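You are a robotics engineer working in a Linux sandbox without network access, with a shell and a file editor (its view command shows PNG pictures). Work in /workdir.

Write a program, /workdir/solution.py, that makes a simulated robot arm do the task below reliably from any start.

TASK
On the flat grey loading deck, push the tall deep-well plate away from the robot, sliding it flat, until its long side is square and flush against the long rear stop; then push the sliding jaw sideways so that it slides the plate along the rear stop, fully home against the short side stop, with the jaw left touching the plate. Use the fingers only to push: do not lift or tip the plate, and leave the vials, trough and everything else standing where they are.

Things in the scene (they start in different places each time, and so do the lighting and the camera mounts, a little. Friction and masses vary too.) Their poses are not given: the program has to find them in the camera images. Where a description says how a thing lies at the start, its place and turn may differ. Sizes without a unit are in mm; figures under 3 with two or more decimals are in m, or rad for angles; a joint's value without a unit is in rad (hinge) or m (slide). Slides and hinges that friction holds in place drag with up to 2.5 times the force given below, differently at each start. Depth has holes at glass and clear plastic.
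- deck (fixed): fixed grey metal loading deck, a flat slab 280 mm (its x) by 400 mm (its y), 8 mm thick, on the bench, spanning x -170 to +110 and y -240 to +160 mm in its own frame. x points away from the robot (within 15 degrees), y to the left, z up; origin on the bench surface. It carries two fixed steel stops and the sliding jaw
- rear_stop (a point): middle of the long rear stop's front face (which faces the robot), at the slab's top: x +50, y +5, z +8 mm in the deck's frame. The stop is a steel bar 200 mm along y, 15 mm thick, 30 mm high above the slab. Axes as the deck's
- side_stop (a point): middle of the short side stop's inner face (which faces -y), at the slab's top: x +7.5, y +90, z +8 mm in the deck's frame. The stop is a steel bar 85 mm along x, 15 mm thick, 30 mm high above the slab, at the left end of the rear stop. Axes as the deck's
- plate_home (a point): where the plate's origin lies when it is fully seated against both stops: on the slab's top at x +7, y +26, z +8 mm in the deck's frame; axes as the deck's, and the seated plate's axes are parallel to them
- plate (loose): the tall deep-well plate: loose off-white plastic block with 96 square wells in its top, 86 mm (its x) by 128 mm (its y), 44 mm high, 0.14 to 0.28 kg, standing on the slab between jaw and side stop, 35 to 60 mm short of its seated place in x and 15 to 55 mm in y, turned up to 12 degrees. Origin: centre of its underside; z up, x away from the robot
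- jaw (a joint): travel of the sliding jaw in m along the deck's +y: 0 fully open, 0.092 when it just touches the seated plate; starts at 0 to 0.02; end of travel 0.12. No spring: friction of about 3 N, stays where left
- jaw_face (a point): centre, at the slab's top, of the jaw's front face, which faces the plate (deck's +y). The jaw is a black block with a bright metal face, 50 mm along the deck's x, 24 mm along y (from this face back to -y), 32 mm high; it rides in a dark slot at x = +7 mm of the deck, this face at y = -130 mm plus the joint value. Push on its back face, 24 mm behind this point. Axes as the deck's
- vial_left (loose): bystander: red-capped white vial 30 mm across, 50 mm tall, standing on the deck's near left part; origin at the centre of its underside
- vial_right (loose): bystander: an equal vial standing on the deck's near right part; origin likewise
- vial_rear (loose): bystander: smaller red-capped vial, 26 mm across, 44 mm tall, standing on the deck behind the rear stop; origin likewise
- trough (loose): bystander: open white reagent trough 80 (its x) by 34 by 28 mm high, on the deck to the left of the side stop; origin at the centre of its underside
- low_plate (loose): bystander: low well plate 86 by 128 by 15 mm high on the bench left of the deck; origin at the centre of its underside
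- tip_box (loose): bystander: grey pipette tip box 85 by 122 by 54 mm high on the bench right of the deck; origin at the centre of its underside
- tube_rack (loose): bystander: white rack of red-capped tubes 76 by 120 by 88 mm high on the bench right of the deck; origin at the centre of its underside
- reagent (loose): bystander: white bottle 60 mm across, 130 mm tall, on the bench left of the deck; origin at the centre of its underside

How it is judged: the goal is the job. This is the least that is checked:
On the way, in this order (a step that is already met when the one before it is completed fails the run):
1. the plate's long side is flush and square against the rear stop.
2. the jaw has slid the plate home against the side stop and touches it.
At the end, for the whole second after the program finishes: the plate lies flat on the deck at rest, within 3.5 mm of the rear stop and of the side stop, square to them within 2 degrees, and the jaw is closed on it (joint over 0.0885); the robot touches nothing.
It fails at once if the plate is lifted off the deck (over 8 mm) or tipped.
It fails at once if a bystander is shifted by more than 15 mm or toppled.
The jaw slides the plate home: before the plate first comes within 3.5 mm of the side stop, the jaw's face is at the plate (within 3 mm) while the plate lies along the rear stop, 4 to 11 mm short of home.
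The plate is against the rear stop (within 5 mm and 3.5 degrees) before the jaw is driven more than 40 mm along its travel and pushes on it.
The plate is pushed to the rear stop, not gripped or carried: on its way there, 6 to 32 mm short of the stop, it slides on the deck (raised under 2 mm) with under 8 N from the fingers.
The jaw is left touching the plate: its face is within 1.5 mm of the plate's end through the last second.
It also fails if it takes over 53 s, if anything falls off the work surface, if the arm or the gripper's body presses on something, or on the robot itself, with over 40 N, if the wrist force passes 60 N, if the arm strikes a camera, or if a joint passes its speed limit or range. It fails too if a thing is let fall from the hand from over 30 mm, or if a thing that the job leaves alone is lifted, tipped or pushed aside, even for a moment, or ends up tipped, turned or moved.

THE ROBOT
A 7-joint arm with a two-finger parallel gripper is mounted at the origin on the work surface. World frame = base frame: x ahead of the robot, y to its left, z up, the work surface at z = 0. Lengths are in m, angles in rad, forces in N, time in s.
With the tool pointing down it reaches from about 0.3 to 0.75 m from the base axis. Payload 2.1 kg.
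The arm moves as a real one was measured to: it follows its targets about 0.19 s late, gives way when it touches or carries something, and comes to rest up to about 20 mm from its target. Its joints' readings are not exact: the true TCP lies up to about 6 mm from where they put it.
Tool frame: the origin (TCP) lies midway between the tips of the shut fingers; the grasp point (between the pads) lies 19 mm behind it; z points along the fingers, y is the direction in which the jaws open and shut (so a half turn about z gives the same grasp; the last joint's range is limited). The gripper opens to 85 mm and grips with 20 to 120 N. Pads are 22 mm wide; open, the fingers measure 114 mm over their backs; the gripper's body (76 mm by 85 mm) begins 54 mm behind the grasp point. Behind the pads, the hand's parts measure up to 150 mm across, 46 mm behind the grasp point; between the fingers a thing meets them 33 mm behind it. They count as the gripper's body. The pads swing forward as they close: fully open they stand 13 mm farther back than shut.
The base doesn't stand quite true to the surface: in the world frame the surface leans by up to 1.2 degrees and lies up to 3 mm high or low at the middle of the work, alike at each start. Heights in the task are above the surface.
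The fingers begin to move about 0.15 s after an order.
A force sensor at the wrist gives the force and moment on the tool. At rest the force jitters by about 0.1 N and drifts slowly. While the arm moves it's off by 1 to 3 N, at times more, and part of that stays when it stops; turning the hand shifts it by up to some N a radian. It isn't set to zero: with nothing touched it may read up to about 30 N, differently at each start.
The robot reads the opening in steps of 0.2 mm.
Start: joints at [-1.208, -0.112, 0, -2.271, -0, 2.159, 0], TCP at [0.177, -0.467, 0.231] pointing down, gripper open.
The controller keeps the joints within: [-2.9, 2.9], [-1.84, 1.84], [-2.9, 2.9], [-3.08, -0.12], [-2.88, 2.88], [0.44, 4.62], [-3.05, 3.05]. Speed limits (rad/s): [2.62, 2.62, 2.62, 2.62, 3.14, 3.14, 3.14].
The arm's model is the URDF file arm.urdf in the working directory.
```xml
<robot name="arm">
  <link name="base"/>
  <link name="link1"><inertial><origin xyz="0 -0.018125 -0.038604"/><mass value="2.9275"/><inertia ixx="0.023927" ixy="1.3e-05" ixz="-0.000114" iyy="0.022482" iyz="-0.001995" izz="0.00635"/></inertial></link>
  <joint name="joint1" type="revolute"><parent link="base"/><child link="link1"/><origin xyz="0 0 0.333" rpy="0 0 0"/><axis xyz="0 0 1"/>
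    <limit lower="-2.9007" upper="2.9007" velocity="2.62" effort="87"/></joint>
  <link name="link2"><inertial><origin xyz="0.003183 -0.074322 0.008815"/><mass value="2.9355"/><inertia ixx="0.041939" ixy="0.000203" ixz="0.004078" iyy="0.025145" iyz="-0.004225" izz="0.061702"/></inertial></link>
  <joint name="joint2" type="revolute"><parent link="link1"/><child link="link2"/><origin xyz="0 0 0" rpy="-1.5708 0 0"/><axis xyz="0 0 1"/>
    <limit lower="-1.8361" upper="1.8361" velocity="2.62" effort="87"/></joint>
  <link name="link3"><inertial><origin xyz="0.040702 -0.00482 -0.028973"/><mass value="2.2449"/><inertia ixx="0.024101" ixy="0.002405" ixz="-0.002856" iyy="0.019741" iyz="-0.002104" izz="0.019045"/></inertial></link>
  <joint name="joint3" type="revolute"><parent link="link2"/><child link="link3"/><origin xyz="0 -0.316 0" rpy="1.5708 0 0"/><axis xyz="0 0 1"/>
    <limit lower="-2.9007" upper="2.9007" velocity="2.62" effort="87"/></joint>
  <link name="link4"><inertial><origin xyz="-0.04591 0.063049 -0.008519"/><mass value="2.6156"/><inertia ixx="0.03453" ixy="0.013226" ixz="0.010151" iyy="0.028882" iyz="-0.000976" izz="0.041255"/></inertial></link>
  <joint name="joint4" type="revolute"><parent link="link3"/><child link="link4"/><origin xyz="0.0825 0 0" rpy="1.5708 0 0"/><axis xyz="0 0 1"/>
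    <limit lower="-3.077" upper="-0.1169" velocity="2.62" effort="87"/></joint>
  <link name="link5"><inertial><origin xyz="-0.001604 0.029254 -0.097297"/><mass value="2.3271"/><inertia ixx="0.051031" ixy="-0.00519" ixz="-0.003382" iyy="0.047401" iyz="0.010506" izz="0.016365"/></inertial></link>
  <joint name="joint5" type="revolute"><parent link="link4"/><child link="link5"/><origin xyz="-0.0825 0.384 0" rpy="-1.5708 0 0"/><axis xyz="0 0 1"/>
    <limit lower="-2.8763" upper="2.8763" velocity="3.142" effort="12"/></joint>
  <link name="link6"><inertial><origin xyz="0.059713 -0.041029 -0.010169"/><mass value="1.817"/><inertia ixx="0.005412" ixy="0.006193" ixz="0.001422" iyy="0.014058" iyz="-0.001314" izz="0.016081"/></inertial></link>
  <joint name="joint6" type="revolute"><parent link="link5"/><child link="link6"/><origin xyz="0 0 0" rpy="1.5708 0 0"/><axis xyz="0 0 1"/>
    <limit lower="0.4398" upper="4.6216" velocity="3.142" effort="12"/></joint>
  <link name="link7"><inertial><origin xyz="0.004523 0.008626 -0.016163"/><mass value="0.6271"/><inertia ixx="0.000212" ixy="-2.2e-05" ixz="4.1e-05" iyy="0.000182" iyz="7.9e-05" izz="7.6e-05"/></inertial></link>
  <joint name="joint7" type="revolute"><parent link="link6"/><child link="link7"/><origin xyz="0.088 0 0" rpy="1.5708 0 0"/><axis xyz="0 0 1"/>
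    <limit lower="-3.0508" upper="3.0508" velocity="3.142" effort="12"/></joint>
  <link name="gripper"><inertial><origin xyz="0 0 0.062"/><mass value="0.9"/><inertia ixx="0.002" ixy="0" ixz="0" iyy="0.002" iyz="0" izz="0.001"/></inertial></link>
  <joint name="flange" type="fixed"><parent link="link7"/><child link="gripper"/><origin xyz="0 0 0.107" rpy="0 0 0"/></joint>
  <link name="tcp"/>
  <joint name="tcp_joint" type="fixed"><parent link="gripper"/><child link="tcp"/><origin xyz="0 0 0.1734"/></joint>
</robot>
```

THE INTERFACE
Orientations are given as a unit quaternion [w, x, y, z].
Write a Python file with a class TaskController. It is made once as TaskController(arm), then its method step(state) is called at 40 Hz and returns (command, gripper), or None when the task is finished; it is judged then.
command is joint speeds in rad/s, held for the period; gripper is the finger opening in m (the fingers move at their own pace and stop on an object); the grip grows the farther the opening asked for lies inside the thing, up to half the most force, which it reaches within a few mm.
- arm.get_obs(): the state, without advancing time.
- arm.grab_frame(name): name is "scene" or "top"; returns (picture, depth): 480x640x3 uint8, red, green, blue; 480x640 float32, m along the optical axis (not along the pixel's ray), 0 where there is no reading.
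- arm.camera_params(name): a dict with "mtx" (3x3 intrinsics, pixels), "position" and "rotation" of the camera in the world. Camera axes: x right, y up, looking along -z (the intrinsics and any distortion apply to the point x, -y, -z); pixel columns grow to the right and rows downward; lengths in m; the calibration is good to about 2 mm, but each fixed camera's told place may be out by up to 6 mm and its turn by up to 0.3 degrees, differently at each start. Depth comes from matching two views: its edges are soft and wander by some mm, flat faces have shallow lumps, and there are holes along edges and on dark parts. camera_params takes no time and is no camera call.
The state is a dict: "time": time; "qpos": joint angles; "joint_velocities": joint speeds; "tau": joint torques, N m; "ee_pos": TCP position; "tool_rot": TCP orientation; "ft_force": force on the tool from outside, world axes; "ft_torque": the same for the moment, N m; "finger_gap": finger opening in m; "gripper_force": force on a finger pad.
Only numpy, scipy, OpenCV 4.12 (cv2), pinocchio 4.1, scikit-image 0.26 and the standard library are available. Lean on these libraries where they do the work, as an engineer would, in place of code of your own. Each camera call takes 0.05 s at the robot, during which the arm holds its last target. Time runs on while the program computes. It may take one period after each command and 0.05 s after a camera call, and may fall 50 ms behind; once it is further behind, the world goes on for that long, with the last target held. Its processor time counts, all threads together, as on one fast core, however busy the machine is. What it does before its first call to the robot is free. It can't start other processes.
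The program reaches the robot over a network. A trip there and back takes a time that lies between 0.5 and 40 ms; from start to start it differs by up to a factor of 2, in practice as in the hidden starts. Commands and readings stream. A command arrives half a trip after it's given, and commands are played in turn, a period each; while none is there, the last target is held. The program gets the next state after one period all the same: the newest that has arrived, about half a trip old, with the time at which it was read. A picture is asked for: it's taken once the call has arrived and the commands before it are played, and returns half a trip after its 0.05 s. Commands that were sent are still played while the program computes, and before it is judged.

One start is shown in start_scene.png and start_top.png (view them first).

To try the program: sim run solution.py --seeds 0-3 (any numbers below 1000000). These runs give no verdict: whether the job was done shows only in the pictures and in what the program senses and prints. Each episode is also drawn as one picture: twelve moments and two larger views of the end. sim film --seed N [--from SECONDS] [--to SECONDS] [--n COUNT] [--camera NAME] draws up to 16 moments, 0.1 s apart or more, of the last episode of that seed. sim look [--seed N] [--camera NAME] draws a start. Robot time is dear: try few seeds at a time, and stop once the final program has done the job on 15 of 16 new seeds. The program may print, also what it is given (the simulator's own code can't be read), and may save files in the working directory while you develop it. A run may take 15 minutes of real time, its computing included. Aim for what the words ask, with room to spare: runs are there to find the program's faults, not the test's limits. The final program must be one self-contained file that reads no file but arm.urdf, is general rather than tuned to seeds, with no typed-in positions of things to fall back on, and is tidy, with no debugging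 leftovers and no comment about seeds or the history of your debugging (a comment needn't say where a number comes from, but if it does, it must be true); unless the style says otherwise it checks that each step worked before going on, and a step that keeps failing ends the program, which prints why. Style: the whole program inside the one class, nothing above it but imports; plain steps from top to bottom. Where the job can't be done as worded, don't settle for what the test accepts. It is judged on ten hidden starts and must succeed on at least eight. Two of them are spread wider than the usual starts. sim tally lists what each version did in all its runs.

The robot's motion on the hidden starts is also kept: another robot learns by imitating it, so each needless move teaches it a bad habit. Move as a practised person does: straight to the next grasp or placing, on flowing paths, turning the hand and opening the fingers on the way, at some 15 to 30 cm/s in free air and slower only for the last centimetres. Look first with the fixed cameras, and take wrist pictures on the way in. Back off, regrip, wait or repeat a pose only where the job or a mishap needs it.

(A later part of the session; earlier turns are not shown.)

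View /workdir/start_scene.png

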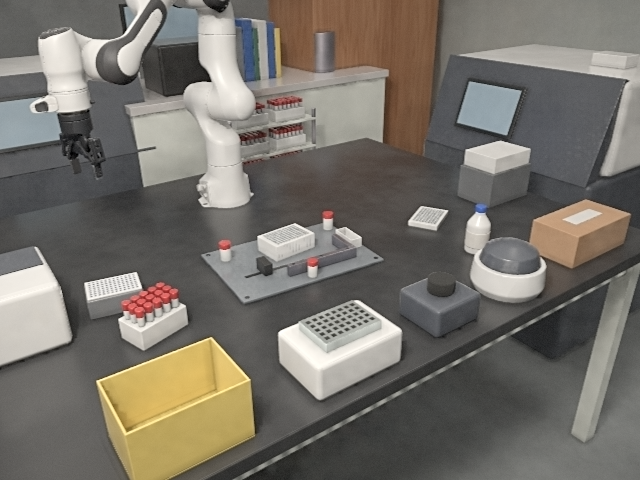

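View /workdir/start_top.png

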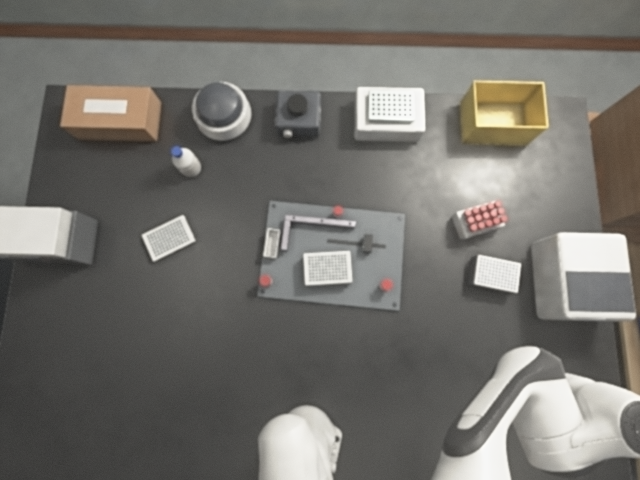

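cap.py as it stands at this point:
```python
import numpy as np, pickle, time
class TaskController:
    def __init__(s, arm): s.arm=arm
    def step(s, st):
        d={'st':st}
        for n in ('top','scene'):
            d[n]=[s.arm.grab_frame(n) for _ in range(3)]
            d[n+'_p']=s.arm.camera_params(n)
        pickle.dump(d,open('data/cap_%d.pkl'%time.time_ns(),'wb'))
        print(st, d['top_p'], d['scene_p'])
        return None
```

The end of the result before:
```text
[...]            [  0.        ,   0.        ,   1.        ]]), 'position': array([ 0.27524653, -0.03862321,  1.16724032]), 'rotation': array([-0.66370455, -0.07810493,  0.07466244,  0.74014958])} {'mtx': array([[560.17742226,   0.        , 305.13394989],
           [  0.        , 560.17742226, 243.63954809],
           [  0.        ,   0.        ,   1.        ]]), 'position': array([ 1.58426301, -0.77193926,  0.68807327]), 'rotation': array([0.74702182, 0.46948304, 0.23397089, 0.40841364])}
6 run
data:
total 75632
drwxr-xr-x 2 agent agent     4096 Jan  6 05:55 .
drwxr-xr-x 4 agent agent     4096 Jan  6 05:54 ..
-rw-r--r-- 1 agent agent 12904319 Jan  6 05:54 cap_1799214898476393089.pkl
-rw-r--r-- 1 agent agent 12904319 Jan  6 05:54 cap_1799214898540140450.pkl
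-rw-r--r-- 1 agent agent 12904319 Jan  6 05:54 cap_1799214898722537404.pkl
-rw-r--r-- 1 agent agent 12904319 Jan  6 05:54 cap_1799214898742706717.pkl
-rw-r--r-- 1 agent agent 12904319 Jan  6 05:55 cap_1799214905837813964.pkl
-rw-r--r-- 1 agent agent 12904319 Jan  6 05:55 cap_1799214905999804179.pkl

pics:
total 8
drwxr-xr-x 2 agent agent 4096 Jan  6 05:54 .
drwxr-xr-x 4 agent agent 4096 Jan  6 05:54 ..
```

```bash
cd /workdir; cat > viz.py <<'E'
import numpy as np, pickle, glob, cv2
from scipy.spatial.transform import Rotation as R
def cloud(depth,p):
    K=p['mtx']; v,u=np.indices(depth.shape)
    c=np.stack([(u-K[0,2])/K[0,0]*depth,-(v-K[1,2])/K[1,1]*depth,-depth],-1)
    return c@R.from_quat(p['rotation'],scalar_first=True).as_matrix().T+p['position']
def proj(P,p):
    c=(P-p['position'])@R.from_quat(p['rotation'],scalar_first=True).as_matrix()
    K=p['mtx']; return np.stack([K[0,2]+K[0,0]*c[...,0]/-c[...,2],K[1,2]-K[1,1]*c[...,1]/-c[...,2]],-1)
if __name__=='__main__':
  for cam in ('top','scene'):
    rows=[]
    for f in sorted(glob.glob('data/cap*'))[:4]:
        d=pickle.load(open(f,'rb')); im,de=d[cam][0]; p=d[cam+'_p']
        P=cloud(de,p); u,v=proj(np.array([.56,-.08,0]),p).astype(int)
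        sl=np.s_[v-70:v+70,u-110:u+110]
        h=cv2.applyColorMap(np.clip((P[...,2]+.02)/.085*255,0,255).astype('u1'),cv2.COLORMAP_TURBO); h[de==0]=0
        rows.append(np.hstack([cv2.resize(x[sl],None,fx=4,fy=4,interpolation=cv2.INTER_CUBIC if i==0 else 0) for i,x in enumerate((im[...,::-1],h))]))
        print(cam,np.std((de-d[cam][1][1])[sl][(de[sl]>0)&(d[cam][1][1][sl]>0)]),np.median(abs(de-d[cam][1][1])[sl]))
    cv2.imwrite('v_%s.png'%cam,np.vstack(rows[:3]))
E
python viz.py
```

View /workdir/v_top.png

View /workdir/v_scene.png

```text
top 0.0036004605 0.0024032593
top 0.0036578954 0.0024461746
top 0.0036341976 0.0023970604
top 0.0035418037 0.002325952
scene 0.0060664676 0.0036139488
scene 0.0061491076 0.0036289692
scene 0.0060246615 0.0036251545
scene 0.006136072 0.0035245419
```

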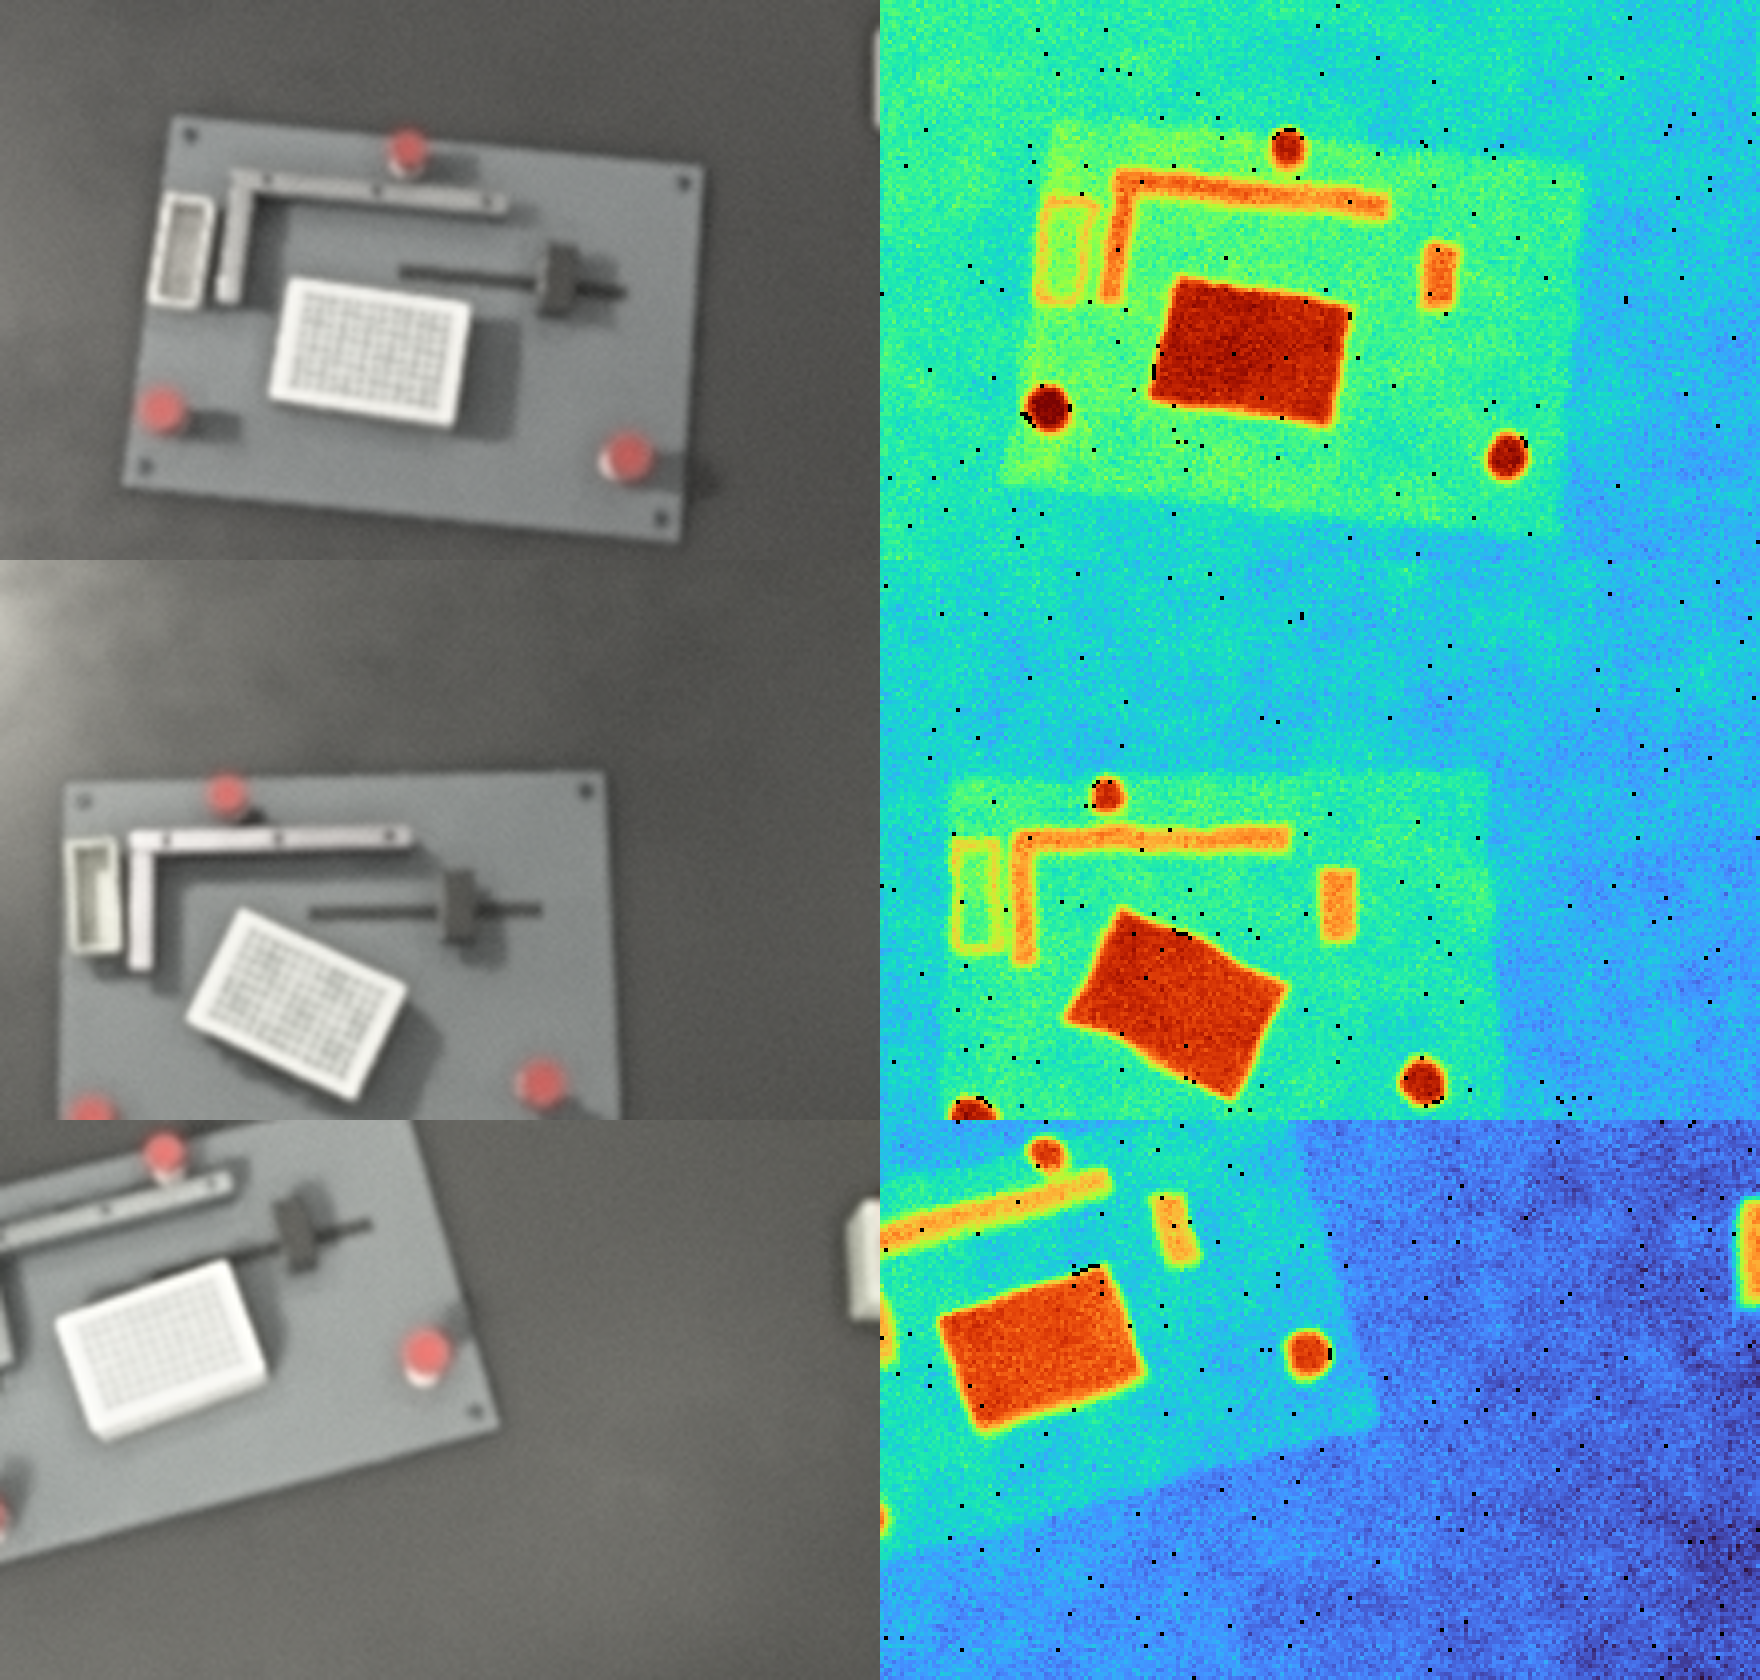

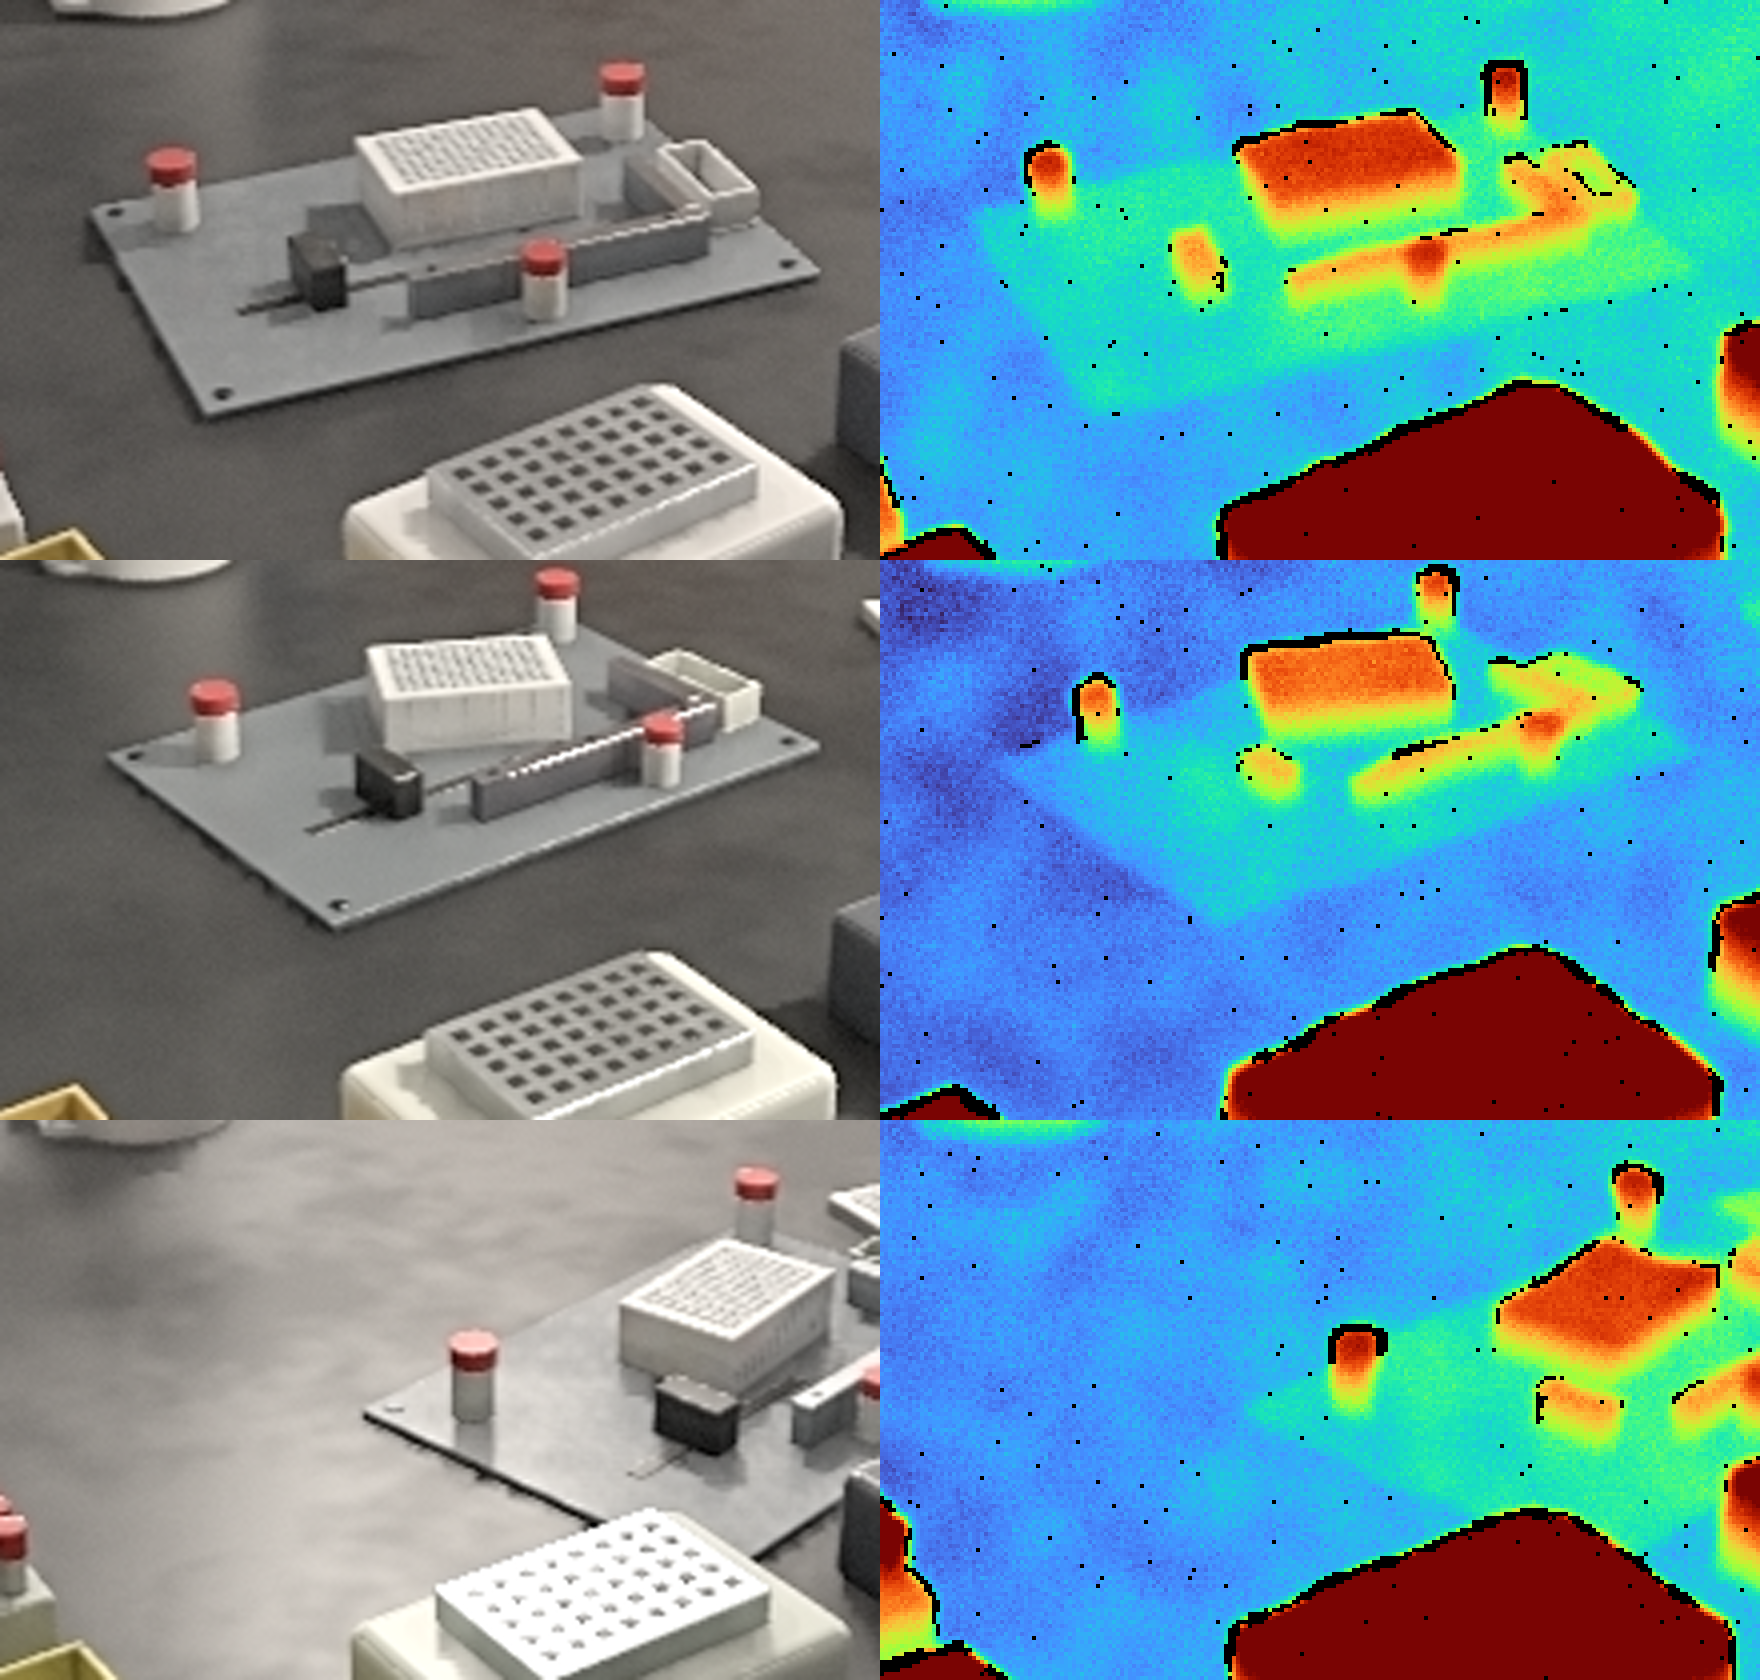

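```bash
cd /workdir; cat > pl.py <<'E'
from viz import *
for f in sorted(glob.glob('data/cap*')):
    d=pickle.load(open(f,'rb')); o=[]
    for cam in ('top','scene'):
        im,de=d[cam][0]; P=cloud(de,d[cam+'_p'])[de>0]
        P=P[(P[:,0]>.2)&(P[:,0]<.8)&(abs(P[:,1])<.5)&(abs(P[:,2])<.03)]
        A=np.c_[P[:,0]-.55,P[:,1],np.ones(len(P))]; k=np.ones(len(P),bool)
        for t in (.01,.006,.004,.004,.004):
            c=np.linalg.lstsq(A[k],P[k,2],rcond=None)[0]; k=abs(A@c-P[:,2])<t
        o+=list(c*1000)
    print(np.round(o,1))
E
python pl.py
```

```text
[12.8 13.2  7.5  9.4 17.9  3.3]
[ 8.2  9.   3.2  8.9 11.3 -3.9]
[ 9.4 18.5 -3.7 14.4 17.   1.3]
[ 9.  14.3  5.7  4.6 17.4 13.3]
[10.1 13.3  3.1  8.2 12.   4.6]
[ 8.  13.  -1.2  8.5 12.7  7.3]
```

```bash
cd /workdir; sed -i 's/range(3)/range(1)/; s/^        print.*//' cap.py; sim run cap.py --seeds 6-13 | tail -1
cat > perc.py <<'E'
import numpy as np, cv2, pickle, glob, time
from scipy.spatial.transform import Rotation
class P:
    def look(self,name):
        picture,depth=self.arm.grab_frame(name); cam=self.arm.camera_params(name)
        R=Rotation.from_quat(cam['rotation'],scalar_first=True).as_matrix()
        M=cam['mtx']@np.diag([1,-1,-1])@R.T
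        v,u=np.indices(depth.shape,dtype=np.float32)
        pts=(np.dstack([u,v,np.ones_like(u)])*depth[...,None])@np.linalg.inv(M).T.astype('f4')+cam['position'].astype('f4')
        s=pts[::4,::4][depth[::4,::4]>0]
        s=s[(s[:,0]>.2)&(s[:,0]<.8)&(abs(s[:,1])<.5)&(abs(s[:,2])<.03)]
        A=np.c_[s[:,:2],np.ones(len(s))]; k=np.ones(len(s),bool)
        for t in (.01,.006,.004,.004,.004):
            c=np.linalg.lstsq(A[k],s[k,2],rcond=None)[0]; k=abs(A@c-s[:,2])<t
        h=np.where(depth>0,pts[...,2]-pts[...,:2]@c[:2]-c[2],0).astype('f4')
        return dict(M=M,pos=cam['position'],plane=c,height=h,grey=picture.min(2).astype('f4'),pic=picture)
    def frame(self,pose):
        x,y,a=pose; return np.array([[np.cos(a),-np.sin(a),x],[np.sin(a),np.cos(a),y],[0,0,1]])
    def H(self,view,level):
        a,b,c=view['plane']
        return view['M']@(np.array([[1,0,0],[0,1,0],[a,b,c+level]])-np.outer(view['pos'],[0,0,1]))
    def match(self,view,image,level,boxes,guess,reach,turns,cell,band=.004):
        boxes=np.array(boxes); pad=3*band
        xs=np.arange(boxes[:,0].min()-pad,boxes[:,1].max()+pad,cell); ys=np.arange(boxes[:,2].min()-pad,boxes[:,3].max()+pad,cell)
        cov=lambda t,a,b:np.clip(np.minimum(t-a,b-t)/cell+.5,0,1)
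        shape=np.clip(sum(np.outer(cov(ys,c,d),cov(xs,a,b)) for a,b,c,d in boxes),0,1).astype('f4')
        T=shape-cv2.GaussianBlur(shape,(0,0),band/cell)
        n=round(reach/cell); grid=np.array([[cell,0,xs[0]-n*cell],[0,cell,ys[0]-n*cell],[0,0,1]])
        best=(-1e18,)
        for t in turns:
            F=self.frame(np.add(guess,[0,0,t]))
            S=cv2.warpPerspective(image,self.H(view,level)@F@grid,(len(xs)+2*n,len(ys)+2*n),flags=cv2.INTER_LINEAR|cv2.WARP_INVERSE_MAP)
            _,sc,_,(i,j)=cv2.minMaxLoc(cv2.matchTemplate(S,T,cv2.TM_CCORR))
            if sc>best[0]: best=(sc,np.r_[(F@[(i-n)*cell,(j-n)*cell,1])[:2],guess[2]+t])
        return best[1],best[0]/(T*shape).sum()
    def rel(self,a,b): return np.r_[(np.linalg.inv(self.frame(a))@[b[0],b[1],1])[:2]*1000,np.degrees(b[2]-a[2])]
STOPS=[(.05,.065,-.095,.105),(-.035,.05,.09,.105)]; SLAB=[(-.17,.11,-.24,.16)]; PL=[(-.043,.043,-.064,.064)]
deg=lambda r,s:np.radians(np.arange(-r,r+1e-6,s))
np.set_printoptions(precision=1,suppress=True,linewidth=200)
ims=[]
for f in sorted(glob.glob('data/cap*')):
    d=pickle.load(open(f,'rb'))
    class A:
        grab_frame=lambda s,n:d[n][0]
        camera_params=lambda s,n:d[n+'_p']
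    p=P(); p.arm=A(); t0=time.process_time()
    top=p.look('top'); sc=p.look('scene'); t1=time.process_time()
    m=np.clip(1.5-abs(top['height']-.038)/.01,0,1)
    d0,s0=p.match(top,m,.038,STOPS,(.55,0,0),.32,deg(30,3),.004,.008); t2=time.process_time()
    d1,s1=p.match(top,np.clip((top['height']-.008)/.03,0,1),.038,STOPS,d0,.008,deg(3,.25),.001,.006)
    d2,s2=p.match(top,top['grey'],.008,SLAB,d1,.008,deg(2,.25),.001)
    d3,s3=p.match(top,top['grey'],.038,STOPS,d1,.008,deg(2,.25),.001); t3=time.process_time()
    g=np.r_[(p.frame(d2)@[-.04,-.01,1])[:2],d2[2]]
    p0,q0=p.match(top,np.clip(1.5-abs(top['height']-.052)/.01,0,1),.052,PL,g,.06,deg(40,4),.003,.01)
    p1,q1=p.match(top,top['grey'],.052,PL,p0,.008,deg(4,.5),.001)
    p2,q2=p.match(sc,sc['grey'],.052,PL,p1,.03,deg(3,.5),.001)
    d4,s4=p.match(sc,sc['grey'],.008,SLAB,d2,.03,deg(1,.25),.001)
    print(d2*[1000,1000,57.3],'%.2f %.2f %.0f %.0f'%(s0,s1,s2,s3),p.rel(d2,d1),p.rel(d2,d3),'| plate',p.rel(d2,p1),p.rel(p1,p0),'%.2f %.0f %.0f'%(q0,q1,q2),p.rel(p1,p2),'sceneslab',p.rel(d4,p2)-p.rel(d2,p1),'%.0f'%s4,'z',np.array([v['plane']@[d2[0],d2[1],1]*1000 for v in (top,sc)]))
    row=[]
    for v,dk,pl in((top,d2,p1),(sc,d4,p2)):
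        c=p.H(v,.02)@p.frame(dk)@[-.03,-.04,1]; c=(c[:2]/c[2]).astype(int); o=c-[100,60]
        im=cv2.resize(np.ascontiguousarray(cv2.getRectSubPix(v['pic'][...,::-1].copy(),(200,120),(float(c[0])-.5,float(c[1])-.5))),None,fx=2.5,fy=2.5,interpolation=cv2.INTER_CUBIC)
        for bs,l,ps in((STOPS,.038,dk),(SLAB,.008,dk),(PL,.052,pl)):
            for a,b,cc,dd in bs:
                q=p.H(v,l)@p.frame(ps)@np.array([[a,b,b,a],[cc,cc,dd,dd],[1]*4]); q=((q[:2]/q[2]).T-o+.5)*2.5-.5
                cv2.polylines(im,[(q*16).astype('i4')],True,(0,255,0),1,cv2.LINE_AA,4)
        row.append(im)
    ims.append(np.hstack(row))
print(t1-t0,t2-t1,t3-t2)
cv2.imwrite('v.png',np.vstack([np.hstack(ims[i:i+2]) for i in range(0,len(ims)-1,2)]))
E
python perc.py
```

View /workdir/v.png

```text
8 run
[565.  -25.7 -11.8] 0.87 0.54 39 42 [-1.  -3.  -0.3] [-1.  -1.   0.3] | plate [-62.1  -9.5  -3. ] [ 1. -2. -1.] 0.82 74 74 [-4.  0.  0.] sceneslab [-1.  -0.8  0. ] 45 z [7.3 3. ]
[494.9  38.    2.5] 0.86 0.56 37 69 [-1.  -2.  -0.8] [-1.  -0.  -0.3] | plate [-64.3 -13.  -26.5] [ 2.  -1.  -1.5] 0.86 77 67 [-4.  2.  0.] sceneslab [-1.7 -0.4  0. ] 44 z [ 3.3 -4. ]
[650.7 150.2  13. ] 0.81 0.47 44 48 [ 1.  -2.   0.5] [-1. -1.  0.] | plate [-55.5 -17.1   5. ] [-2.  0. -1.] 0.82 61 63 [  4. -16.   0.] sceneslab [-0.5 -1.8  0.2] 42 z [-0.1  5.3]
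[521.3  43.9 -14. ] 0.90 0.56 45 52 [-1.  -3.  -0.7] [-1.  -2.   0.3] | plate [-73.5  14.5 -14. ] [-1. -5.  2.] 0.79 78 61 [-2. -3.  0.] sceneslab [ 0.3 -1.4  0. ] 33 z [ 6.  13.8]
[624.7  50.5  -6.3] 0.83 0.49 40 45 [-2.  -5.  -0.5] [-1. -2.  0.] | plate [-55.2 -26.   -3.5] [-1.  -1.  -0.5] 0.85 68 69 [ 6. -5.  0.] sceneslab [-0.5 -0.1 -0.3] 49 z [4.5 6. ]
[561.6 112.  -12.3] 0.89 0.53 35 37 [ 0.  -3.  -0.7] [-1.  -2.  -0.2] | plate [-68.6 -22.6 -14.5] [ 0.  -1.  -1.5] 0.86 58 47 [-1. -1.  1.] sceneslab [-2.3  0.6  0.8] 31 z [0.5 8.7]
[589.3  20.4   8. ] 0.89 0.55 32 58 [-1.  -2.   0.3] [-0.  -1.   0.3] | plate [-54.6 -13.3 -23. ] [ 0.  0. -1.] 0.87 63 47 [7.  4.1 0.5] sceneslab [-1.   1.   0.5] 37 z [ 4.8 -4.8]
[654.5  44.5  -3.5] 0.81 0.48 32 47 [-0.  -2.  -0.8] [-1.   0.  -0.3] | plate [-96.8 -20.   17.5] [ 0.  -4.   2.5] 0.82 61 68 [ 4.  -3.   0.5] sceneslab [-1.1 -2.4  1. ] 28 z [5.5 4.2]
[658.6  -9.6   7.8] 0.83 0.52 41 46 [-2.  0.  0.] [-1.  -1.   0.3] | plate [-49.7   0.8   9. ] [-4. -3. -1.] 0.82 66 65 [-8.   1.9  0.5] sceneslab [ 0.8 -1.1  0.2] 39 z [2.6 4.9]
[516.8  72.1  -7.8] 0.86 0.54 38 77 [ 0. -3.  0.] [-0.  -1.   0.3] | plate [-58.1 -59.8 -21. ] [ 0. -1.  1.] 0.83 81 60 [ 3.   4.  -0.5] sceneslab [-2.2 -0.8  0. ] 36 z [0.9 7.6]
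[631.6 -39.4 -13.5] 0.88 0.51 34 51 [-1.  -0.  -0.5] [0. 0. 0.] | plate [-83.8 -12.4 -25. ] [-0.  2.  1.] 0.84 60 71 [ 9. -2.  0.] sceneslab [ 0.2 -0.3 -0.3] 29 z [1.5 3.8]
[657.9 119.6  -6.8] 0.83 0.50 32 62 [ 0. -3.  0.] [-1.  -2.   0.3] | plate [-68.6  -3.8 -21. ] [ 2. -2.  1.] 0.83 65 76 [-1. -5.  0.] sceneslab [-0.7 -0.9  0.5] 40 z [6.7 2.8]
[618.2 -30.  -10.3] 0.83 0.52 40 52 [-1. -2.  0.] [-1.  -1.  -0.3] | plate [-91.  -44.4  14.5] [ 0.  -1.  -2.5] 0.84 63 63 [3. 7. 0.] sceneslab [-0.8  0.5  0. ] 31 z [-0.7  1.1]
[623.5 125.   -9.3] 0.87 0.51 37 64 [-1.  -4.   0.7] [-1. -2.  0.] | plate [-26.   -3.9  -8. ] [-1. -2.  0.] 0.88 69 40 [ 7. -3.  0.] sceneslab [-0.5  2.   0.2] 45 z [ 1.8 -3.1]
0.06268711299999996 0.03240819399999939 0.2586105950000004
```

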